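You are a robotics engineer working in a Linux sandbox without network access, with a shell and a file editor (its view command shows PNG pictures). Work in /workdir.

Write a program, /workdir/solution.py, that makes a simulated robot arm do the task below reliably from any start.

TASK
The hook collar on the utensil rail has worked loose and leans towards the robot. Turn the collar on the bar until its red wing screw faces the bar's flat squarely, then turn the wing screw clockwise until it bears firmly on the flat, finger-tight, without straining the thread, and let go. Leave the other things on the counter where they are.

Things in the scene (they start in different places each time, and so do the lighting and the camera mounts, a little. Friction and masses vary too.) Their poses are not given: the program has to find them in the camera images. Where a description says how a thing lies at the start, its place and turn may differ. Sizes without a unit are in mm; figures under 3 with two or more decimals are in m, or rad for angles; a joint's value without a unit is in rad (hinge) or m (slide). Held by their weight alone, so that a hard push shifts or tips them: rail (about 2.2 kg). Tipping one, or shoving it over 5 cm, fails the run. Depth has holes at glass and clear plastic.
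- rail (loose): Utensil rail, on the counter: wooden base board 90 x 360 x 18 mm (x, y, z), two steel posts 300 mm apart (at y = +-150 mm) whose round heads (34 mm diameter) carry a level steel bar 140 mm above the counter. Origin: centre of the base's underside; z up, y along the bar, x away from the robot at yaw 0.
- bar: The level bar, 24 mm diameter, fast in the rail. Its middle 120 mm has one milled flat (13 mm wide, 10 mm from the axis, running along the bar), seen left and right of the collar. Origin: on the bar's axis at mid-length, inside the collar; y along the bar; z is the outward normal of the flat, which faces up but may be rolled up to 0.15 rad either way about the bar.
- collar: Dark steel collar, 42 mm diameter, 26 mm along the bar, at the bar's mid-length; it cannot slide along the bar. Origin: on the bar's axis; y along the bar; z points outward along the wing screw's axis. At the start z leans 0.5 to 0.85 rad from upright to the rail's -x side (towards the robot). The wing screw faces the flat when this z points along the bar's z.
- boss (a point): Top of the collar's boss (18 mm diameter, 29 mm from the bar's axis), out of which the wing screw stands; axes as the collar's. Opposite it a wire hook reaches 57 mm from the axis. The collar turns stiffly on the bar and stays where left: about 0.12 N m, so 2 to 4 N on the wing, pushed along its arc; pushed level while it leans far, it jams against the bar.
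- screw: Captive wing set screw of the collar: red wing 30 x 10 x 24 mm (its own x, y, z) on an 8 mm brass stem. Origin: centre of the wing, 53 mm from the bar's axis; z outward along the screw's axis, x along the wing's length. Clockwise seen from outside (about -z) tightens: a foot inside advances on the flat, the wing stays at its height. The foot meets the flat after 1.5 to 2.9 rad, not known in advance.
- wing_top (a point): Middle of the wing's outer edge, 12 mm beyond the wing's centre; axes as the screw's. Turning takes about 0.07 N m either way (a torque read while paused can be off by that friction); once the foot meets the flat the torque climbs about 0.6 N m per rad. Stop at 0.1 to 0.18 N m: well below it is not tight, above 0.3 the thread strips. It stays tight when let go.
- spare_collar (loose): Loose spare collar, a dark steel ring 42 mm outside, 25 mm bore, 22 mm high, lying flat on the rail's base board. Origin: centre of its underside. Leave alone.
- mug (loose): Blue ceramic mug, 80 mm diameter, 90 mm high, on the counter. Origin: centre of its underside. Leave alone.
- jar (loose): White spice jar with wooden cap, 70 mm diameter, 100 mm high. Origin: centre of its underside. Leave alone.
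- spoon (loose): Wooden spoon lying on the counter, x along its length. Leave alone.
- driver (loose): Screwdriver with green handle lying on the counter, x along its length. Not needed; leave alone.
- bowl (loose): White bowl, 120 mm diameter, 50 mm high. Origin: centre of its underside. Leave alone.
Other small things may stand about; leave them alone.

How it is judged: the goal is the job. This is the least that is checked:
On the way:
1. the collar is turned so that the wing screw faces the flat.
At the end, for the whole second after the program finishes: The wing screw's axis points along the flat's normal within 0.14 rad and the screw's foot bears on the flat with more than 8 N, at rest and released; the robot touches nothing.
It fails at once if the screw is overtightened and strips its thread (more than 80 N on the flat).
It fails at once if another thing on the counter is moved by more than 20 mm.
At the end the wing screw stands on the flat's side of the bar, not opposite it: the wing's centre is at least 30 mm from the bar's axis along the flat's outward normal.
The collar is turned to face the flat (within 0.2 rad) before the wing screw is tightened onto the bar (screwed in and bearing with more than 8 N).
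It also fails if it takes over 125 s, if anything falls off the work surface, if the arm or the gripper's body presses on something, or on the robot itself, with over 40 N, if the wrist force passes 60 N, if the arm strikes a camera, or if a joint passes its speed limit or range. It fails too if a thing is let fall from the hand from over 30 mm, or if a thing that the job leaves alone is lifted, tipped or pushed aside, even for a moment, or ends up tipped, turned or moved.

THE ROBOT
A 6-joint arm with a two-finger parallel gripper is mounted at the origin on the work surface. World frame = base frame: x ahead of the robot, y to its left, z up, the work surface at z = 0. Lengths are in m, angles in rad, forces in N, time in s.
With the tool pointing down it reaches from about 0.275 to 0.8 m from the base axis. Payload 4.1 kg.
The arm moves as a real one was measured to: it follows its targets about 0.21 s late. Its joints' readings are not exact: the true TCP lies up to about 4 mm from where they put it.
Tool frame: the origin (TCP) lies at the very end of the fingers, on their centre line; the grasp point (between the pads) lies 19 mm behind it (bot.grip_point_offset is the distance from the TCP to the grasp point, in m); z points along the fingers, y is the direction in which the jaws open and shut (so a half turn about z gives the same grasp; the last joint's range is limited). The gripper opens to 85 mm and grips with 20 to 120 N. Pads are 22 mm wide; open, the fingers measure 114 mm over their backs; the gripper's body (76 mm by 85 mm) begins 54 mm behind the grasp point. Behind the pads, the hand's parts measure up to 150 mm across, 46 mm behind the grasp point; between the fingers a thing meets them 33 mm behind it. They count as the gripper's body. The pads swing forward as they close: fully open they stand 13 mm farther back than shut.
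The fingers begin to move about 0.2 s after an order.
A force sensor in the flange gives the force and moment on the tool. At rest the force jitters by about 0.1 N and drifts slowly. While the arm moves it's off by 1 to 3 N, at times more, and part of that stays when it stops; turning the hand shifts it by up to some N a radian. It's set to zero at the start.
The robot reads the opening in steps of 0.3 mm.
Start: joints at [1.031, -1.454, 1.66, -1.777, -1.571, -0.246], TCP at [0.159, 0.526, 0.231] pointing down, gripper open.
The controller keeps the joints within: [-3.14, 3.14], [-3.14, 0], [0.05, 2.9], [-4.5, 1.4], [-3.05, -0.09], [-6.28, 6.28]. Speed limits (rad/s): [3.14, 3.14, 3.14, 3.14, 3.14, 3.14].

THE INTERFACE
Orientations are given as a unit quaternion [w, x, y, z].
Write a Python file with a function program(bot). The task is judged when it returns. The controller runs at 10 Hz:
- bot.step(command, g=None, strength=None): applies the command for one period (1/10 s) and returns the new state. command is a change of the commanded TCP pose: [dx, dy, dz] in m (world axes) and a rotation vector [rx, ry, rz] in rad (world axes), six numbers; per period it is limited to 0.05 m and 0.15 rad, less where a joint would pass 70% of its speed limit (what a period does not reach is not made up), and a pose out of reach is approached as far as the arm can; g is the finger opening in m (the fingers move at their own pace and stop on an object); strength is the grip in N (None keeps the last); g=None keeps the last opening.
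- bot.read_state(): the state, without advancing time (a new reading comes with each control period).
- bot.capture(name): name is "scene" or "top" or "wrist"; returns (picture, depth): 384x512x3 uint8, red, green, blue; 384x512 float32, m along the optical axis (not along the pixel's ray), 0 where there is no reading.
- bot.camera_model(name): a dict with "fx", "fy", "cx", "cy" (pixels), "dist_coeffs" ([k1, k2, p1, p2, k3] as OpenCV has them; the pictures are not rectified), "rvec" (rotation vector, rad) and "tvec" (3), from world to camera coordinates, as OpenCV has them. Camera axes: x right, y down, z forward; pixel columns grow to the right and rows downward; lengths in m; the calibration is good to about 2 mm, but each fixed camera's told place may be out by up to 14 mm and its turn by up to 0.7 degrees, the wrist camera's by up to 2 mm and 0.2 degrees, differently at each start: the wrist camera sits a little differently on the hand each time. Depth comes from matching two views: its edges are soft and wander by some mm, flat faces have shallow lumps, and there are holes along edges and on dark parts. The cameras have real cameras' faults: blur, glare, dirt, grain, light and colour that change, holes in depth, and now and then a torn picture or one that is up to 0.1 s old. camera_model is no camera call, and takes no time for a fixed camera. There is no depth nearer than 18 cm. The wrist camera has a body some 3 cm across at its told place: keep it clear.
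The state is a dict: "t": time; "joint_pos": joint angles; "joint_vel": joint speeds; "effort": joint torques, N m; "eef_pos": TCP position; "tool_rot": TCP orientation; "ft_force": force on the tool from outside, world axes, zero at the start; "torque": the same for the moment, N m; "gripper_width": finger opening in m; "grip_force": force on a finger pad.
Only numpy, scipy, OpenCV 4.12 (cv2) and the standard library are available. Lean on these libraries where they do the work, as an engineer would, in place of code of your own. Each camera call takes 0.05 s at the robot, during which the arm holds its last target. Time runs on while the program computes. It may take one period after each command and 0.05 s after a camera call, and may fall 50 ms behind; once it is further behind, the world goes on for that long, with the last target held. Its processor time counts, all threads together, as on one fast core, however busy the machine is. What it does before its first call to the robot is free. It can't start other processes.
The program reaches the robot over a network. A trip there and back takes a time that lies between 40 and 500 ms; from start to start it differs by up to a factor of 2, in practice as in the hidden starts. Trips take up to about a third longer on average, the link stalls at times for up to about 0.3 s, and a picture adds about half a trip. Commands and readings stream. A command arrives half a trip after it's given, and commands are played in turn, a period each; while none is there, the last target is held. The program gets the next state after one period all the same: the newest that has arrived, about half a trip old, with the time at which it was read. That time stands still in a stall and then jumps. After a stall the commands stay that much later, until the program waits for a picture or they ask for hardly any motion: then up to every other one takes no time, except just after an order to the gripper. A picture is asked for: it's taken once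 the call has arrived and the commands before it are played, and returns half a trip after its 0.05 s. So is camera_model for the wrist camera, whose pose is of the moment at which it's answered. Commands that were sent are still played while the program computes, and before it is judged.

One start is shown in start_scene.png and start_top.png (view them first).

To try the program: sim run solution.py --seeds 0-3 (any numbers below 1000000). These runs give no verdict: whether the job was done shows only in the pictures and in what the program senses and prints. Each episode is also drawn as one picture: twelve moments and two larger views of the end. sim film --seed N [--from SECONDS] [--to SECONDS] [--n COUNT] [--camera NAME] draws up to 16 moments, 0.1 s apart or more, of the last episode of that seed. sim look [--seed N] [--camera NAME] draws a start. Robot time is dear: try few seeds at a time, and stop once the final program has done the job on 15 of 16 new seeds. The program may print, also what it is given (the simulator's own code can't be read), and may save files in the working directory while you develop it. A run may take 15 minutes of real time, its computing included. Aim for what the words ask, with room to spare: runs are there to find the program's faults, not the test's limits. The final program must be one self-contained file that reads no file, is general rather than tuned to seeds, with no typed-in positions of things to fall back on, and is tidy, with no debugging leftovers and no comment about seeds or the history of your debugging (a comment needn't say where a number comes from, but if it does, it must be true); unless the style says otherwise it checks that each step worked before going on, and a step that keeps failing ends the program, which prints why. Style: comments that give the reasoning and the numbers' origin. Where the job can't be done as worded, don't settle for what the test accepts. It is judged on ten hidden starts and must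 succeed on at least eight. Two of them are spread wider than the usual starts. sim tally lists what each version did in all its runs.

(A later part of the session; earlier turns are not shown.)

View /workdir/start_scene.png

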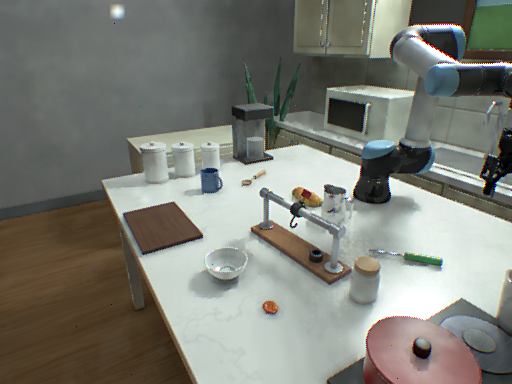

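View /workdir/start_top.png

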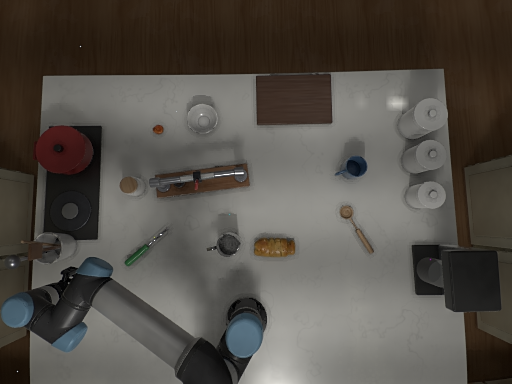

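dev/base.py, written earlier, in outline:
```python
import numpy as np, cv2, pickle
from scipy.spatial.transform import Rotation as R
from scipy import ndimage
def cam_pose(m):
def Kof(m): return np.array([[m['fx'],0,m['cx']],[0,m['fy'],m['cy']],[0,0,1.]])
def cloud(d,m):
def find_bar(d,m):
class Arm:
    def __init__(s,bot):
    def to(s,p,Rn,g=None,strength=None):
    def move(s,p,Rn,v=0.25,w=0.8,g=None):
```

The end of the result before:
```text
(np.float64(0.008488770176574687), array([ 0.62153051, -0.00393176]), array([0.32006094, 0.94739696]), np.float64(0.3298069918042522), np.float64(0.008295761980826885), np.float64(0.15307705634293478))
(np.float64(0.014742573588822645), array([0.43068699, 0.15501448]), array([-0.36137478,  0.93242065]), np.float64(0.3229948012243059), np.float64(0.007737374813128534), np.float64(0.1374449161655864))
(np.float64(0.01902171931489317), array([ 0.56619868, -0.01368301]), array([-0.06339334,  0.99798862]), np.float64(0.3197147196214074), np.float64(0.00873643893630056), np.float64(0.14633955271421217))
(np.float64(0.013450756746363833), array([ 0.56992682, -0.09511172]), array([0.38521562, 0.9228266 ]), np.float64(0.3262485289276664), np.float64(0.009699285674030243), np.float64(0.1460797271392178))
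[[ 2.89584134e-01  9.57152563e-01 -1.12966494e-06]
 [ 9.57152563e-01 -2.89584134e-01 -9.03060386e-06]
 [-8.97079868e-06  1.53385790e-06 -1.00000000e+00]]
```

```bash
cd /workdir; sim run dev/probe1.py --seeds 0-3; cat > dev/v1.py <<'E'
import pickle,glob,cv2,numpy as np
for k,f in enumerate(sorted(glob.glob('dev/p1_*.pkl'))):
    o=pickle.load(open(f,'rb')); print(f)
    ims=[v[0][:,:,::-1] for v in o['views']]
    cv2.imwrite('dev/b%d.png'%k,np.vstack([np.hstack(ims[:3]),np.hstack(ims[3:])]))
E
python3 dev/v1.py
```

```text
seed 0: ran (24.2 s)
  peaks (forces smoothed over 0.04 s; joint_speed as a share of its limit): {'wrist_N': 0.91, 'joint_speed': 0.37}
  printed:
    (np.float64(0.013450756746363833), array([ 0.56992682, -0.09511172]), array([0.38521562, 0.9228266 ]), np.float64(0.3262485289276664), np.float64(0.009699285674030243), np.float64(0.1460797271392178))
    7.4667 [-2.79785889e-07  9.42968561e-06  8.12615615e-06] [-0.37 -1.37  1.49 -1.68 -1.57  0.02] [  6.71 -11.26   0.02] [-0.378 -0.238 -0.114]
    9.2667 [-6.52556863e-07  4.77437339e-07  3.55006601e-06] [-0.37 -1.39  1.6  -1.78 -1.57  0.02] [  7.37 -11.48   0.34] [-0.385 -0.248 -0.119]
    11.4667 [1.97899569e-06 6.00720690e-06 3.27357369e-06] [-0.37 -1.61  1.96 -2.25 -1.58  0.03] [  6.88 -11.41   2.98] [-0.137  0.218 -0.214]
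    13.6 [4.29528176e-06 7.01175067e-06 7.57917692e-06] [-0.36 -1.73  2.3  -2.79 -1.59  0.03] [  6.08 -11.22   5.9 ] [ 0.103  0.603 -0.27 ]
    18.3167 [-1.14001227e-06  1.13002566e-06  8.19931252e-06] [-0.39 -1.35  1.54 -1.75 -1.57  1.57] [ -4.68 -18.1   -0.38] [-0.602  0.161 -0.16 ]
    22.55 [-2.35453693e-06  2.59217871e-06  2.18975658e-06] [-0.42 -1.4   1.56 -1.74 -1.57  2.97] [-10.56  -7.25  -0.68] [-0.235  0.353 -0.05 ]
seed 1: ran (21.75 s)
  peaks (forces smoothed over 0.04 s; joint_speed as a share of its limit): {'wrist_N': 0.95, 'joint_speed': 0.26}
  printed:
    (np.float64(0.014742573588822645), array([0.43068699, 0.15501448]), array([-0.36137478,  0.93242065]), np.float64(0.3229948012243059), np.float64(0.007737374813128534), np.float64(0.1374449161655864))
    5.4833 [-4.10361019e-06 -2.45602078e-06 -1.23268957e-06] [ 0.08 -1.67  1.8  -1.7  -1.57 -0.29] [-5.42 -0.32  0.04] [ 0.004  0.027 -0.003]
    7.2167 [ 3.41756291e-07 -3.27133756e-06  4.08800906e-06] [ 0.07 -1.69  1.91 -1.79 -1.57 -0.29] [-4.79 -0.34  0.49] [ 0.001  0.021 -0.007]
    9.3333 [-8.35150681e-06  4.52394884e-06 -6.84703861e-06] [-0.03 -1.97  2.23 -2.13 -1.44 -0.38] [-6.17 -1.13 -1.23] [-0.179  0.522 -0.005]
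    11.375 [-3.36738788e-06 -1.63725094e-06 -5.05609055e-06] [-0.23 -2.26  2.55 -2.43 -1.22 -0.5 ] [-6.24 -1.48 -2.92] [-0.344  0.933 -0.017]
    16.0083 [-2.66856399e-06 -3.53287187e-06 -1.29580065e-06] [ 0.06 -1.65  1.85 -1.77 -1.57  1.26] [-9.92  6.26 -0.13] [ 0.038  0.044 -0.152]
    20.1417 [-4.35326544e-06 -1.63219455e-06  1.57220775e-06] [ 0.02 -1.68  1.86 -1.75 -1.57  2.65] [-2.82 11.08 -0.17] [ 0.061  0.007 -0.187]
seed 2: ran (22.77 s)
  peaks (forces smoothed over 0.04 s; joint_speed as a share of its limit): {'wrist_N': 0.85, 'joint_speed': 0.38}
  printed:
    (np.float64(0.008488770176574687), array([ 0.62153051, -0.00393176]), array([0.32006094, 0.94739696]), np.float64(0.3298069918042522), np.float64(0.008295761980826885), np.float64(0.15307705634293478))
    6.925 [ 5.72211820e-06  4.56701513e-06 -1.70182834e-07] [-0.2  -1.27  1.35 -1.65 -1.57  0.12] [-2.86 -0.61  0.14] [ 0.016 -0.032 -0.04 ]
    8.5583 [ 4.60021731e-06 -1.12450921e-06  1.52748885e-06] [-0.2  -1.28  1.47 -1.76 -1.57  0.13] [-2.84 -1.25  0.35] [ 0.014 -0.031 -0.029]
    10.575 [-9.89339580e-08  5.82329465e-06 -4.87028100e-06] [-0.17 -1.5   1.84 -2.24 -1.62  0.15] [-2.74 -1.17 -0.49] [ 0.193  0.468 -0.026]
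    12.4917 [ 6.23554105e-06  4.56993432e-07 -4.25171576e-06] [-0.13 -1.59  2.17 -2.8  -1.69  0.16] [-2.8  -1.34 -0.21] [ 0.325  0.915 -0.03 ]
    17.1833 [6.19045229e-06 9.85657952e-07 2.19452699e-06] [-0.22 -1.25  1.4  -1.72 -1.57  1.67] [-4.22  1.99 -0.18] [-0.01  -0.033 -0.006]
    21.2167 [ 7.73396420e-06 -9.46204319e-07  1.87916696e-06] [-0.25 -1.29  1.44 -1.71 -1.57  3.08] [-0.84  3.45 -0.25] [-0.022 -0.008  0.028]
seed 3: ran (21.43 s)
  peaks (forces smoothed over 0.04 s; joint_speed as a share of its limit): {'wrist_N': 0.96, 'joint_speed': 0.32}
  printed:
    (np.float64(0.01902171931489317), array([ 0.56619868, -0.01368301]), array([-0.06339334,  0.99798862]), np.float64(0.3197147196214074), np.float64(0.00873643893630056), np.float64(0.14633955271421217))
    6.375 [ 6.78691464e-06 -2.46550291e-06  1.52639578e-06] [-0.24 -1.41  1.53 -1.69 -1.57 -0.3 ] [ 0.34 -1.81 -0.48] [-0.026 -0.004 -0.013]
    7.85 [ 1.16699460e-05 -9.02936909e-07  2.42270905e-06] [-0.24 -1.43  1.65 -1.79 -1.57 -0.31] [ 0.54 -2.2  -0.21] [-0.028 -0.003 -0.017]
    9.7833 [ 9.60860786e-06 -5.39383950e-06  5.88089494e-06] [-0.32 -1.67  2.01 -2.21 -1.45 -0.37] [ 0.37 -2.13  0.22] [-0.053  0.517 -0.023]
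    11.5917 [ 5.61502372e-06 -2.49637188e-06 -3.71513239e-06] [-0.44 -1.83  2.36 -2.69 -1.27 -0.42] [ 0.21 -2.25  0.6 ] [-0.069  0.969 -0.029]
    15.9833 [ 1.91848815e-06 -9.52017842e-06 -1.23923223e-06] [-0.25 -1.38  1.57 -1.76 -1.57  1.26] [-2.11 -3.36 -0.24] [-0.033  0.024 -0.019]
    19.925 [ 1.23439612e-05 -5.35323960e-06  4.89616636e-06] [-0.29 -1.41  1.58 -1.74 -1.57  2.65] [-2.84 -0.8  -0.11] [-0.006  0.032  0.003]
seed 0 drawn, picture: /workdir/pics/film_8_0.png
seed 1 drawn, picture: /workdir/pics/film_8_1.png
seed 2 drawn, picture: /workdir/pics/film_8_2.png
seed 3 drawn, picture: /workdir/pics/film_8_3.png
4 run
dev/p1_430_155.pkl
dev/p1_566_-13.pkl
dev/p1_569_-95.pkl
dev/p1_621_-3.pkl
```

View /workdir/dev/b0.png

View /workdir/dev/b2.png

View /workdir/pics/film_8_1.png

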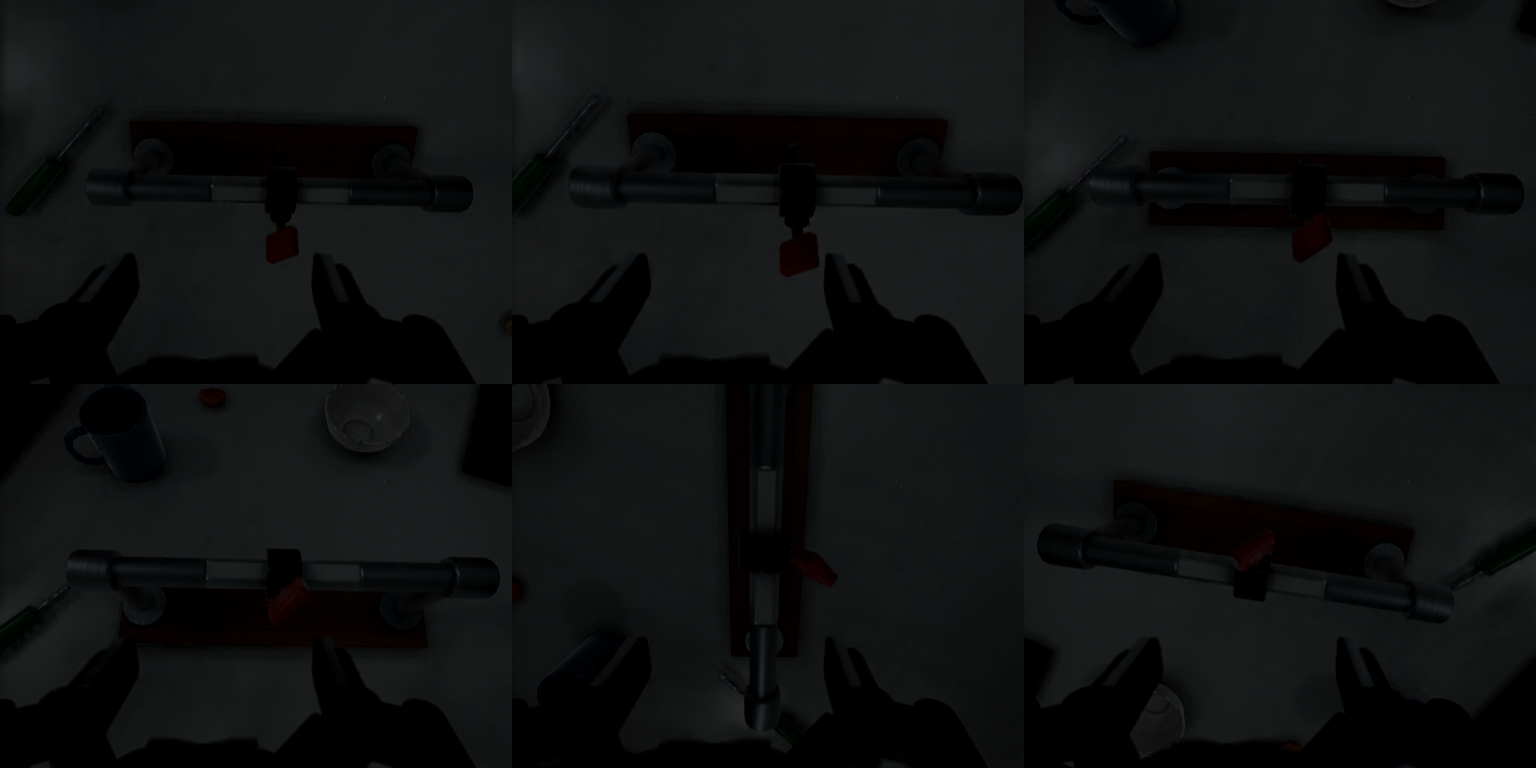

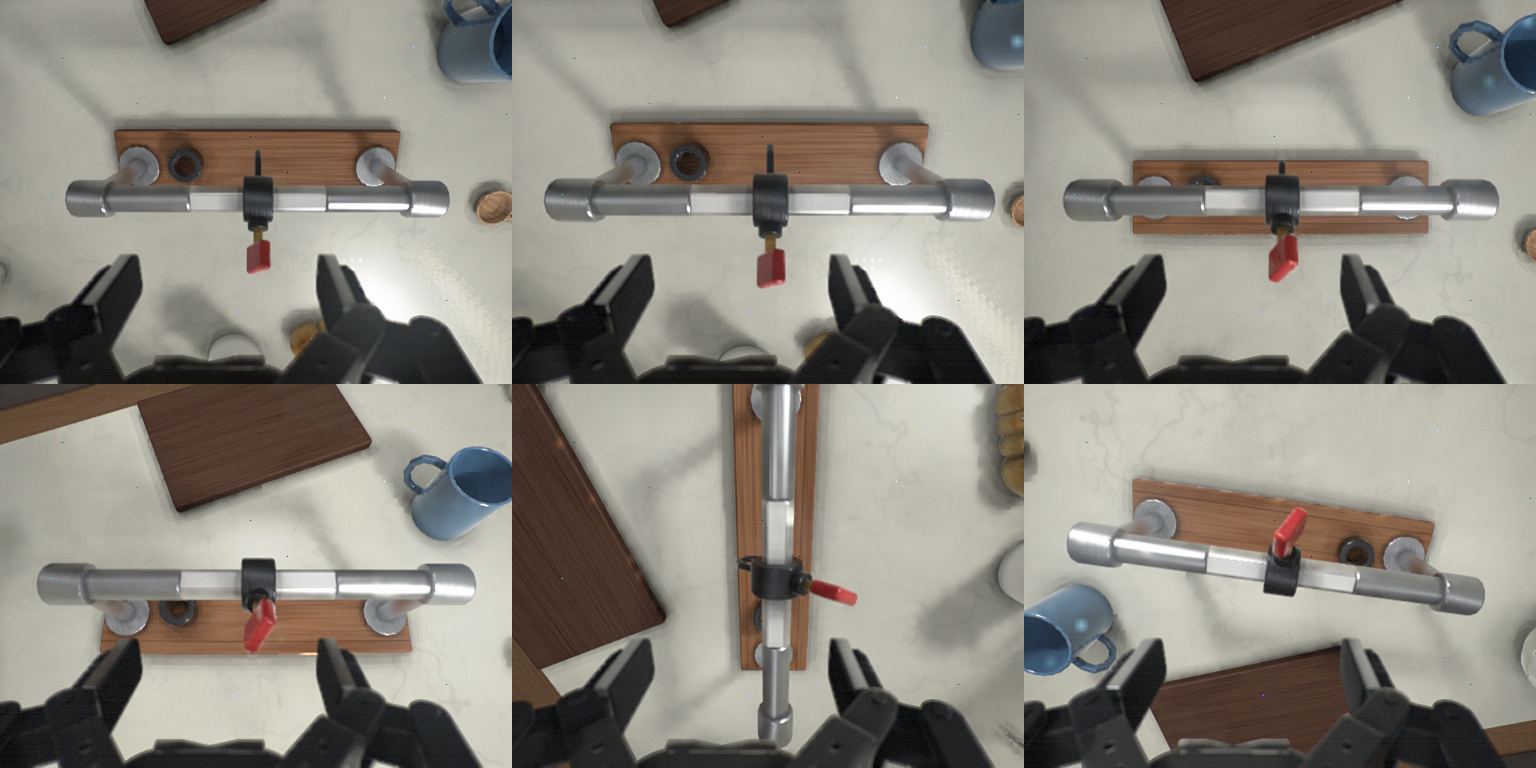

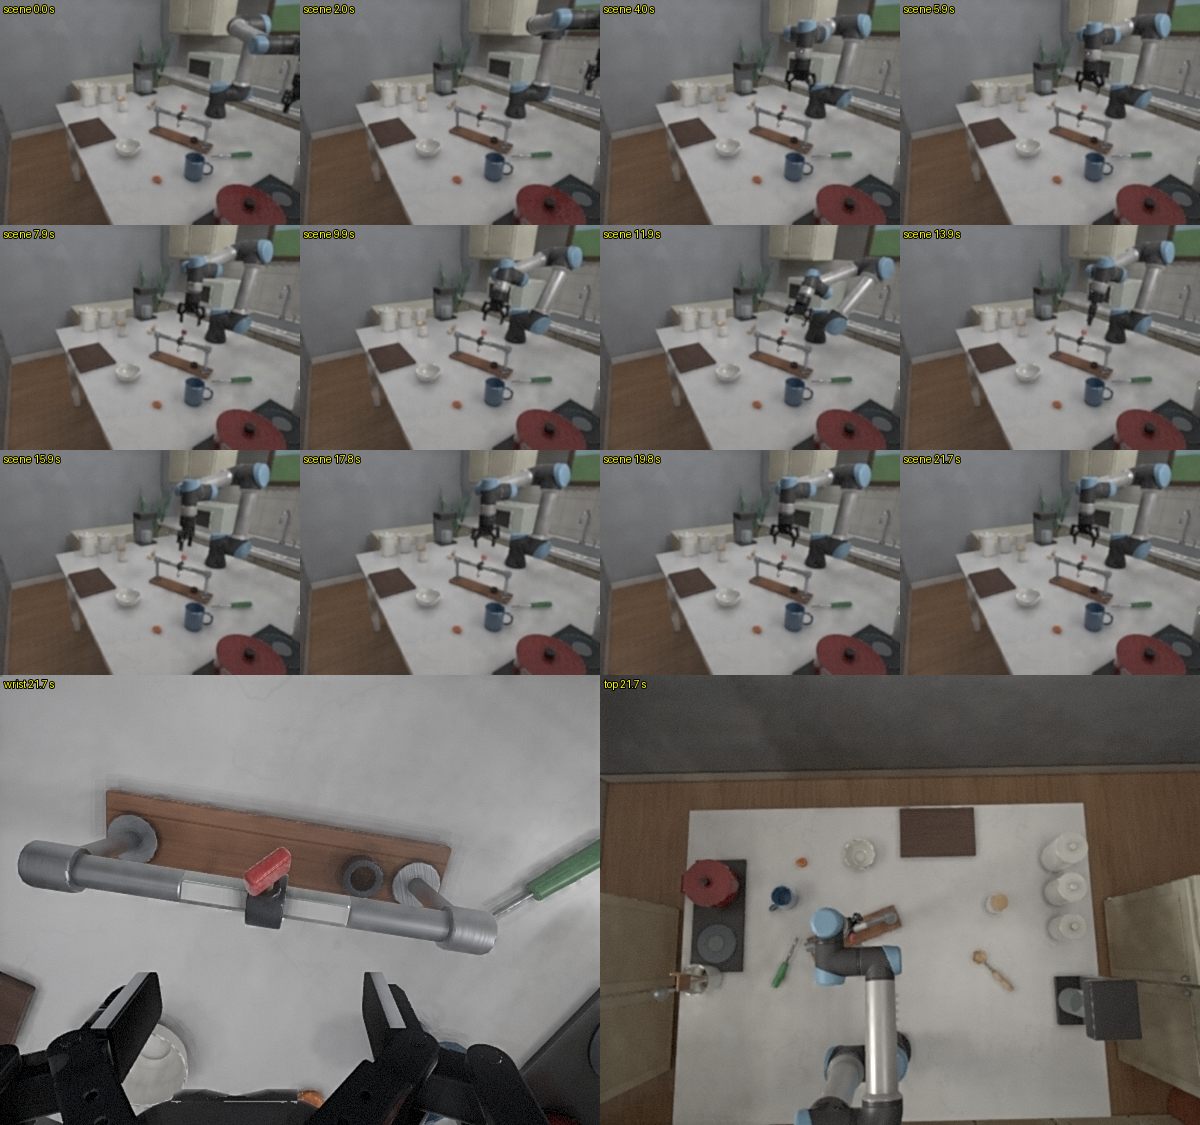

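```bash
cd /workdir; cat > dev/v2.py <<'E'
import pickle,glob,cv2,numpy as np,sys
sys.path.insert(0,'dev')
from base import *
rows=[];rows2=[]
for k,f in enumerate(sorted(glob.glob('dev/p1_*.pkl'))):
    o=pickle.load(open(f,'rb')); r=[];r2=[]
    for i in [1,2,3]:
        im,d,m,s=o['views'][i]
        g=170/np.median(im); print(np.median(im))
        c=np.clip(im[140:300,170:370,::-1]*g,0,255).astype(np.uint8)
        r.append(cv2.resize(c,None,fx=3,fy=3,interpolation=cv2.INTER_CUBIC))
        z=cloud(d,m)[140:300,170:370,2]
        dv=cv2.applyColorMap(np.clip(np.nan_to_num(z-0.12)/0.08*255,0,255).astype(np.uint8),cv2.COLORMAP_JET); dv[np.isnan(z)]=0
        r2.append(cv2.resize(dv,None,fx=3,fy=3,interpolation=cv2.INTER_NEAREST))
    rows.append(np.hstack(r));rows2.append(np.hstack(r2))
cv2.imwrite('dev/a.png',np.vstack(rows));cv2.imwrite('dev/b.png',np.vstack(rows2))
E
python3 dev/v2.py
```

View /workdir/dev/a.png

View /workdir/dev/b.png

```text
24.0
19.0
19.0
73.0
68.0
76.0
157.0
154.0
159.0
116.0
117.0
111.0
```

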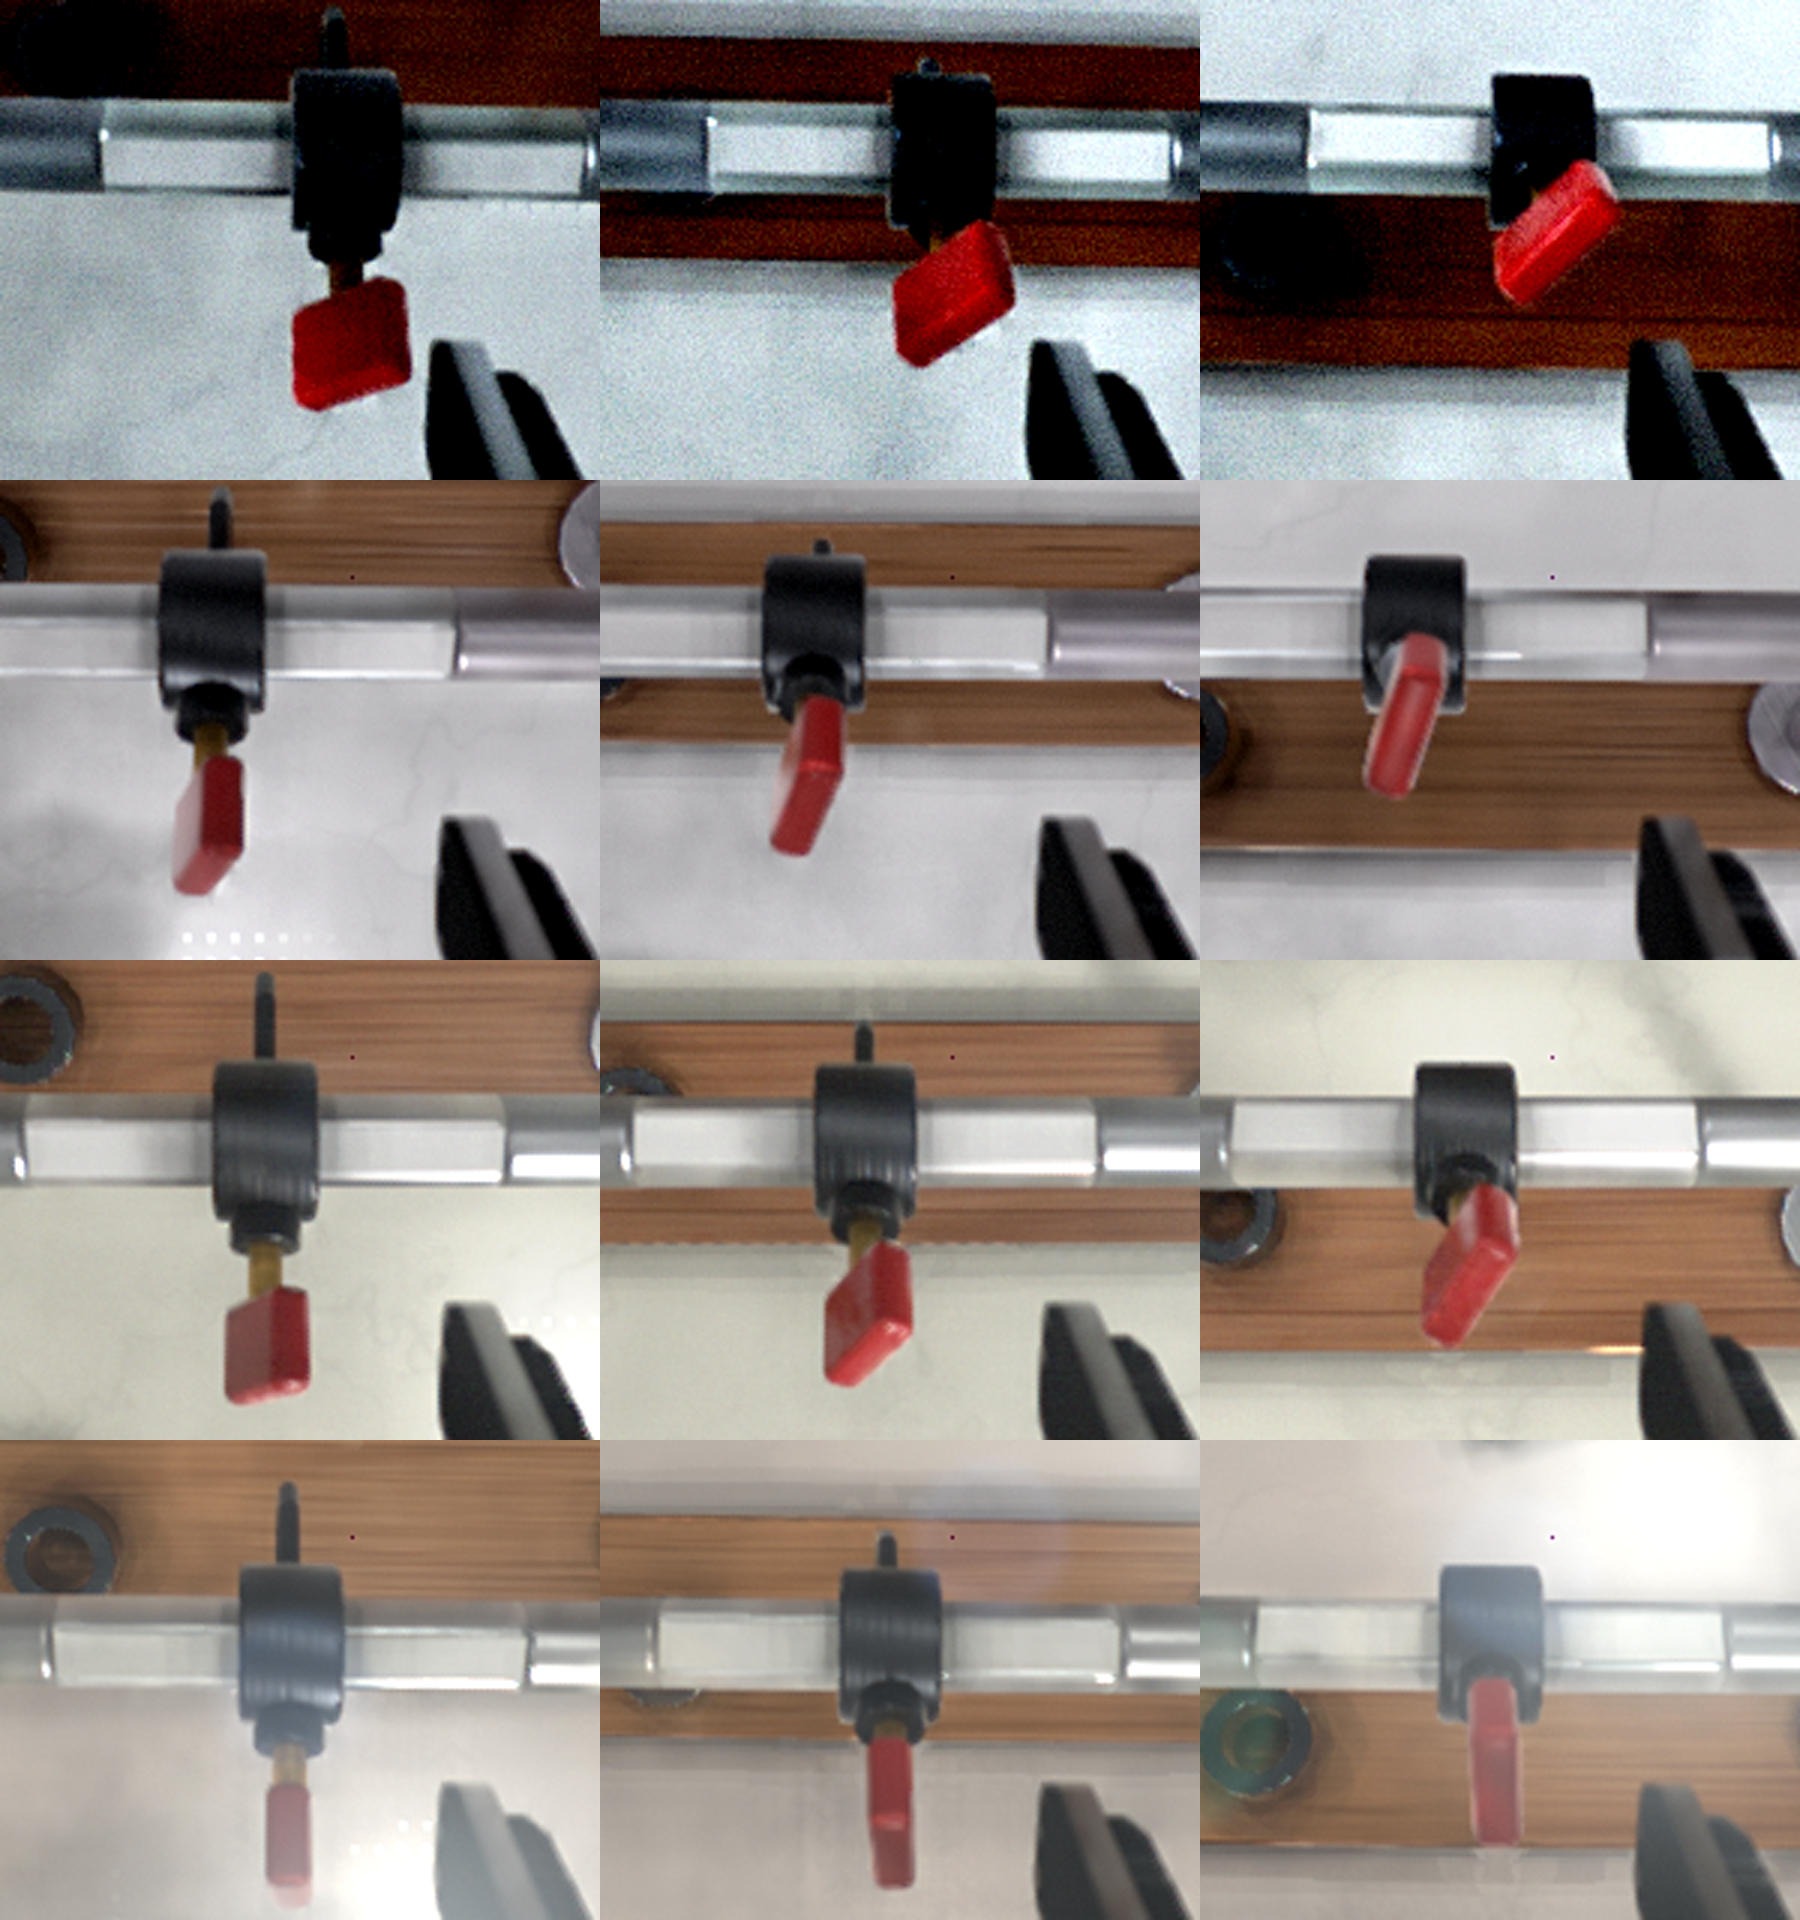

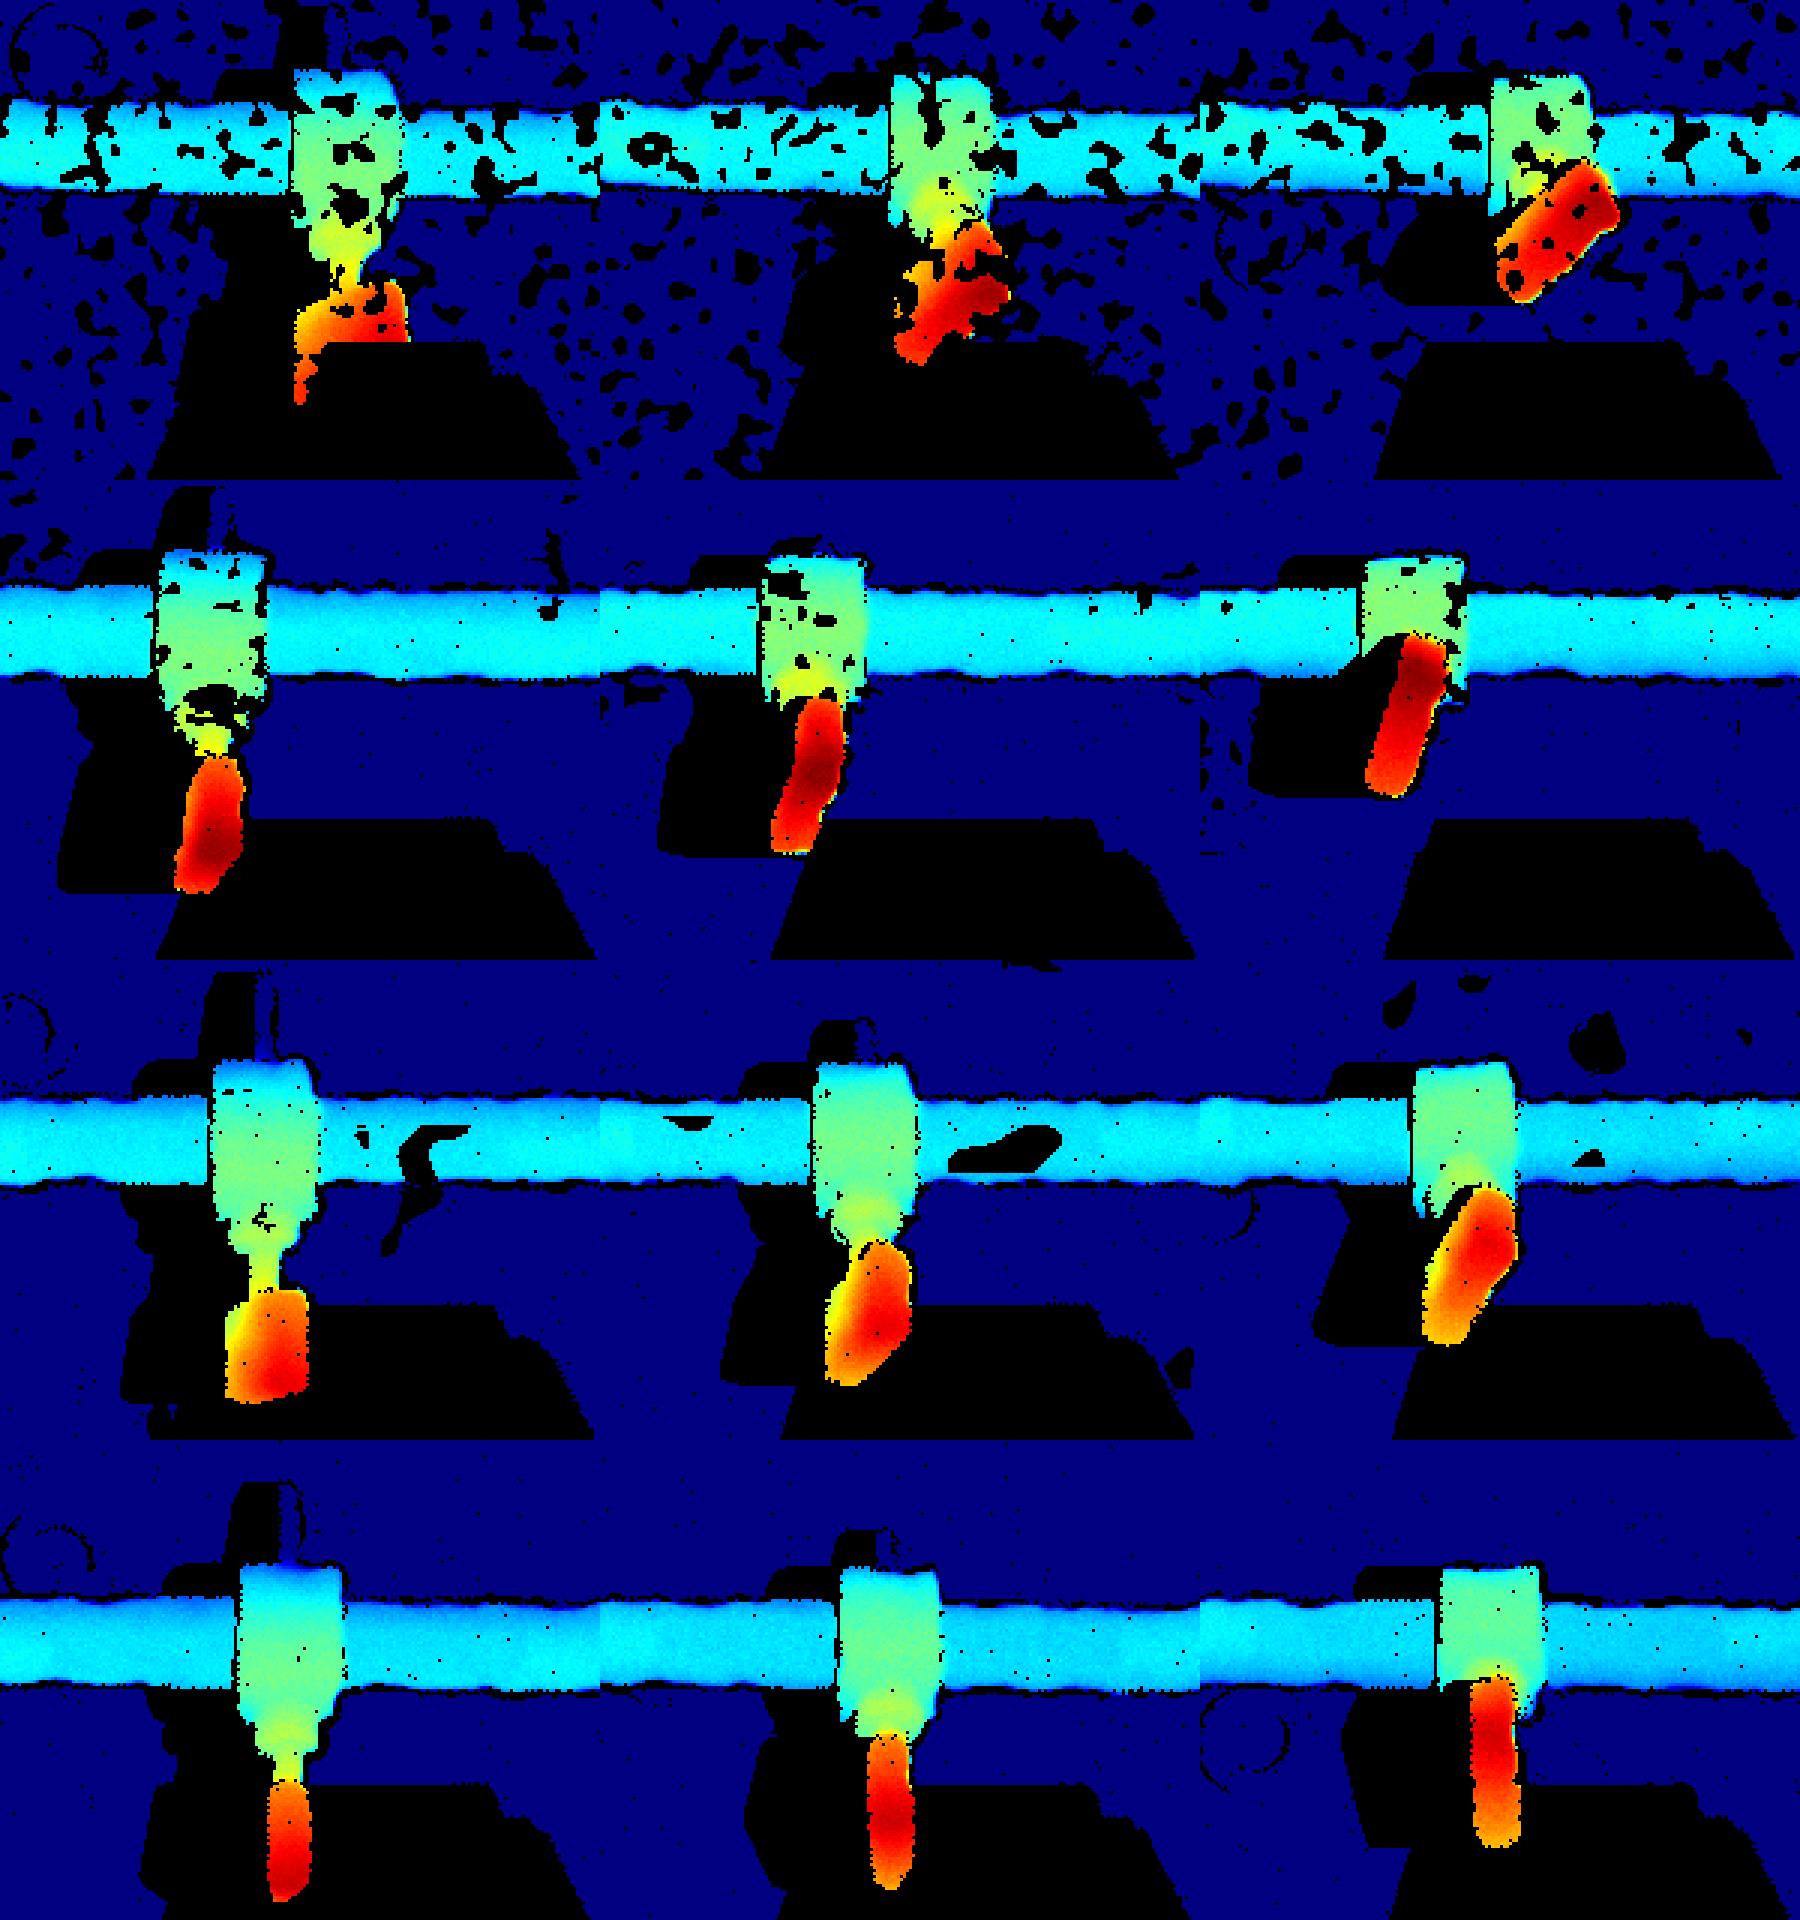

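```bash
cd /workdir; cat > dev/plot.py <<'E'
import numpy as np,cv2
COL=[(0,0,220),(0,160,0),(220,0,0),(0,0,0),(200,0,200),(0,160,200)]
def panel(x,ys,title='',W=900,H=260,ylim=None,marks=()):
    im=np.full((H,W,3),255,np.uint8); ys=np.atleast_2d(np.array(ys,float)); x=np.array(x,float)
    lo,hi=ylim or (np.nanmin(ys),np.nanmax(ys)); hi+=1e-9
    X=lambda v:(60+(v-x.min())/(np.ptp(x)+1e-9)*(W-70)); Y=lambda v:(H-20-(v-lo)/(hi-lo)*(H-40))
    for v in np.linspace(lo,hi,6):
        cv2.line(im,(60,int(Y(v))),(W,int(Y(v))),(225,225,225)); cv2.putText(im,'%.3g'%v,(0,int(Y(v))+4),0,0.4,(0,0,0))
    for v in np.linspace(x.min(),x.max(),11):
        cv2.line(im,(int(X(v)),20),(int(X(v)),H-20),(225,225,225)); cv2.putText(im,'%.3g'%v,(int(X(v))-15,H-5),0,0.4,(0,0,0))
    for v in marks: cv2.line(im,(int(X(v)),20),(int(X(v)),H-20),(0,200,255))
    for y,c in zip(ys,COL*3):
        k=np.isfinite(y); cv2.polylines(im,[(np.c_[X(x[k]),np.clip(Y(y[k]),-50,H+50)]*16).astype(np.int32)],False,c,1,cv2.LINE_AA,4)
    cv2.putText(im,title,(70,14),0,0.5,(0,0,0)); return im
E
cat > dev/v3.py <<'E'
import pickle,glob,sys
sys.path.insert(0,'dev')
from base import *; from plot import *
rows=[]
for k,f in enumerate(sorted(glob.glob('dev/p1_*.pkl'))):
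    L=pickle.load(open(f,'rb'))['log']; t=[l[0]['t'] for l in L]
    Rt=R.from_quat([l[0]['tool_rot'] for l in L],scalar_first=True)
    F=np.array([l[0]['ft_force'] for l in L]);T=np.array([l[0]['torque'] for l in L]);q=np.array([l[0]['joint_pos'] for l in L]);E=np.array([l[0]['effort'] for l in L])
    rows.append(np.hstack([panel(t,np.vstack([Rt.inv().apply(F).T,q[:,5]]),'F tool, q6',650,330),panel(t,[Rt.inv().apply(T)[:,2]],'Tz',650,330),panel(t,[E[:,5]],'eff6',600,330)]))
cv2.imwrite('dev/a.png',np.vstack(rows))
E
python3 dev/v3.py
```

View /workdir/dev/a.png

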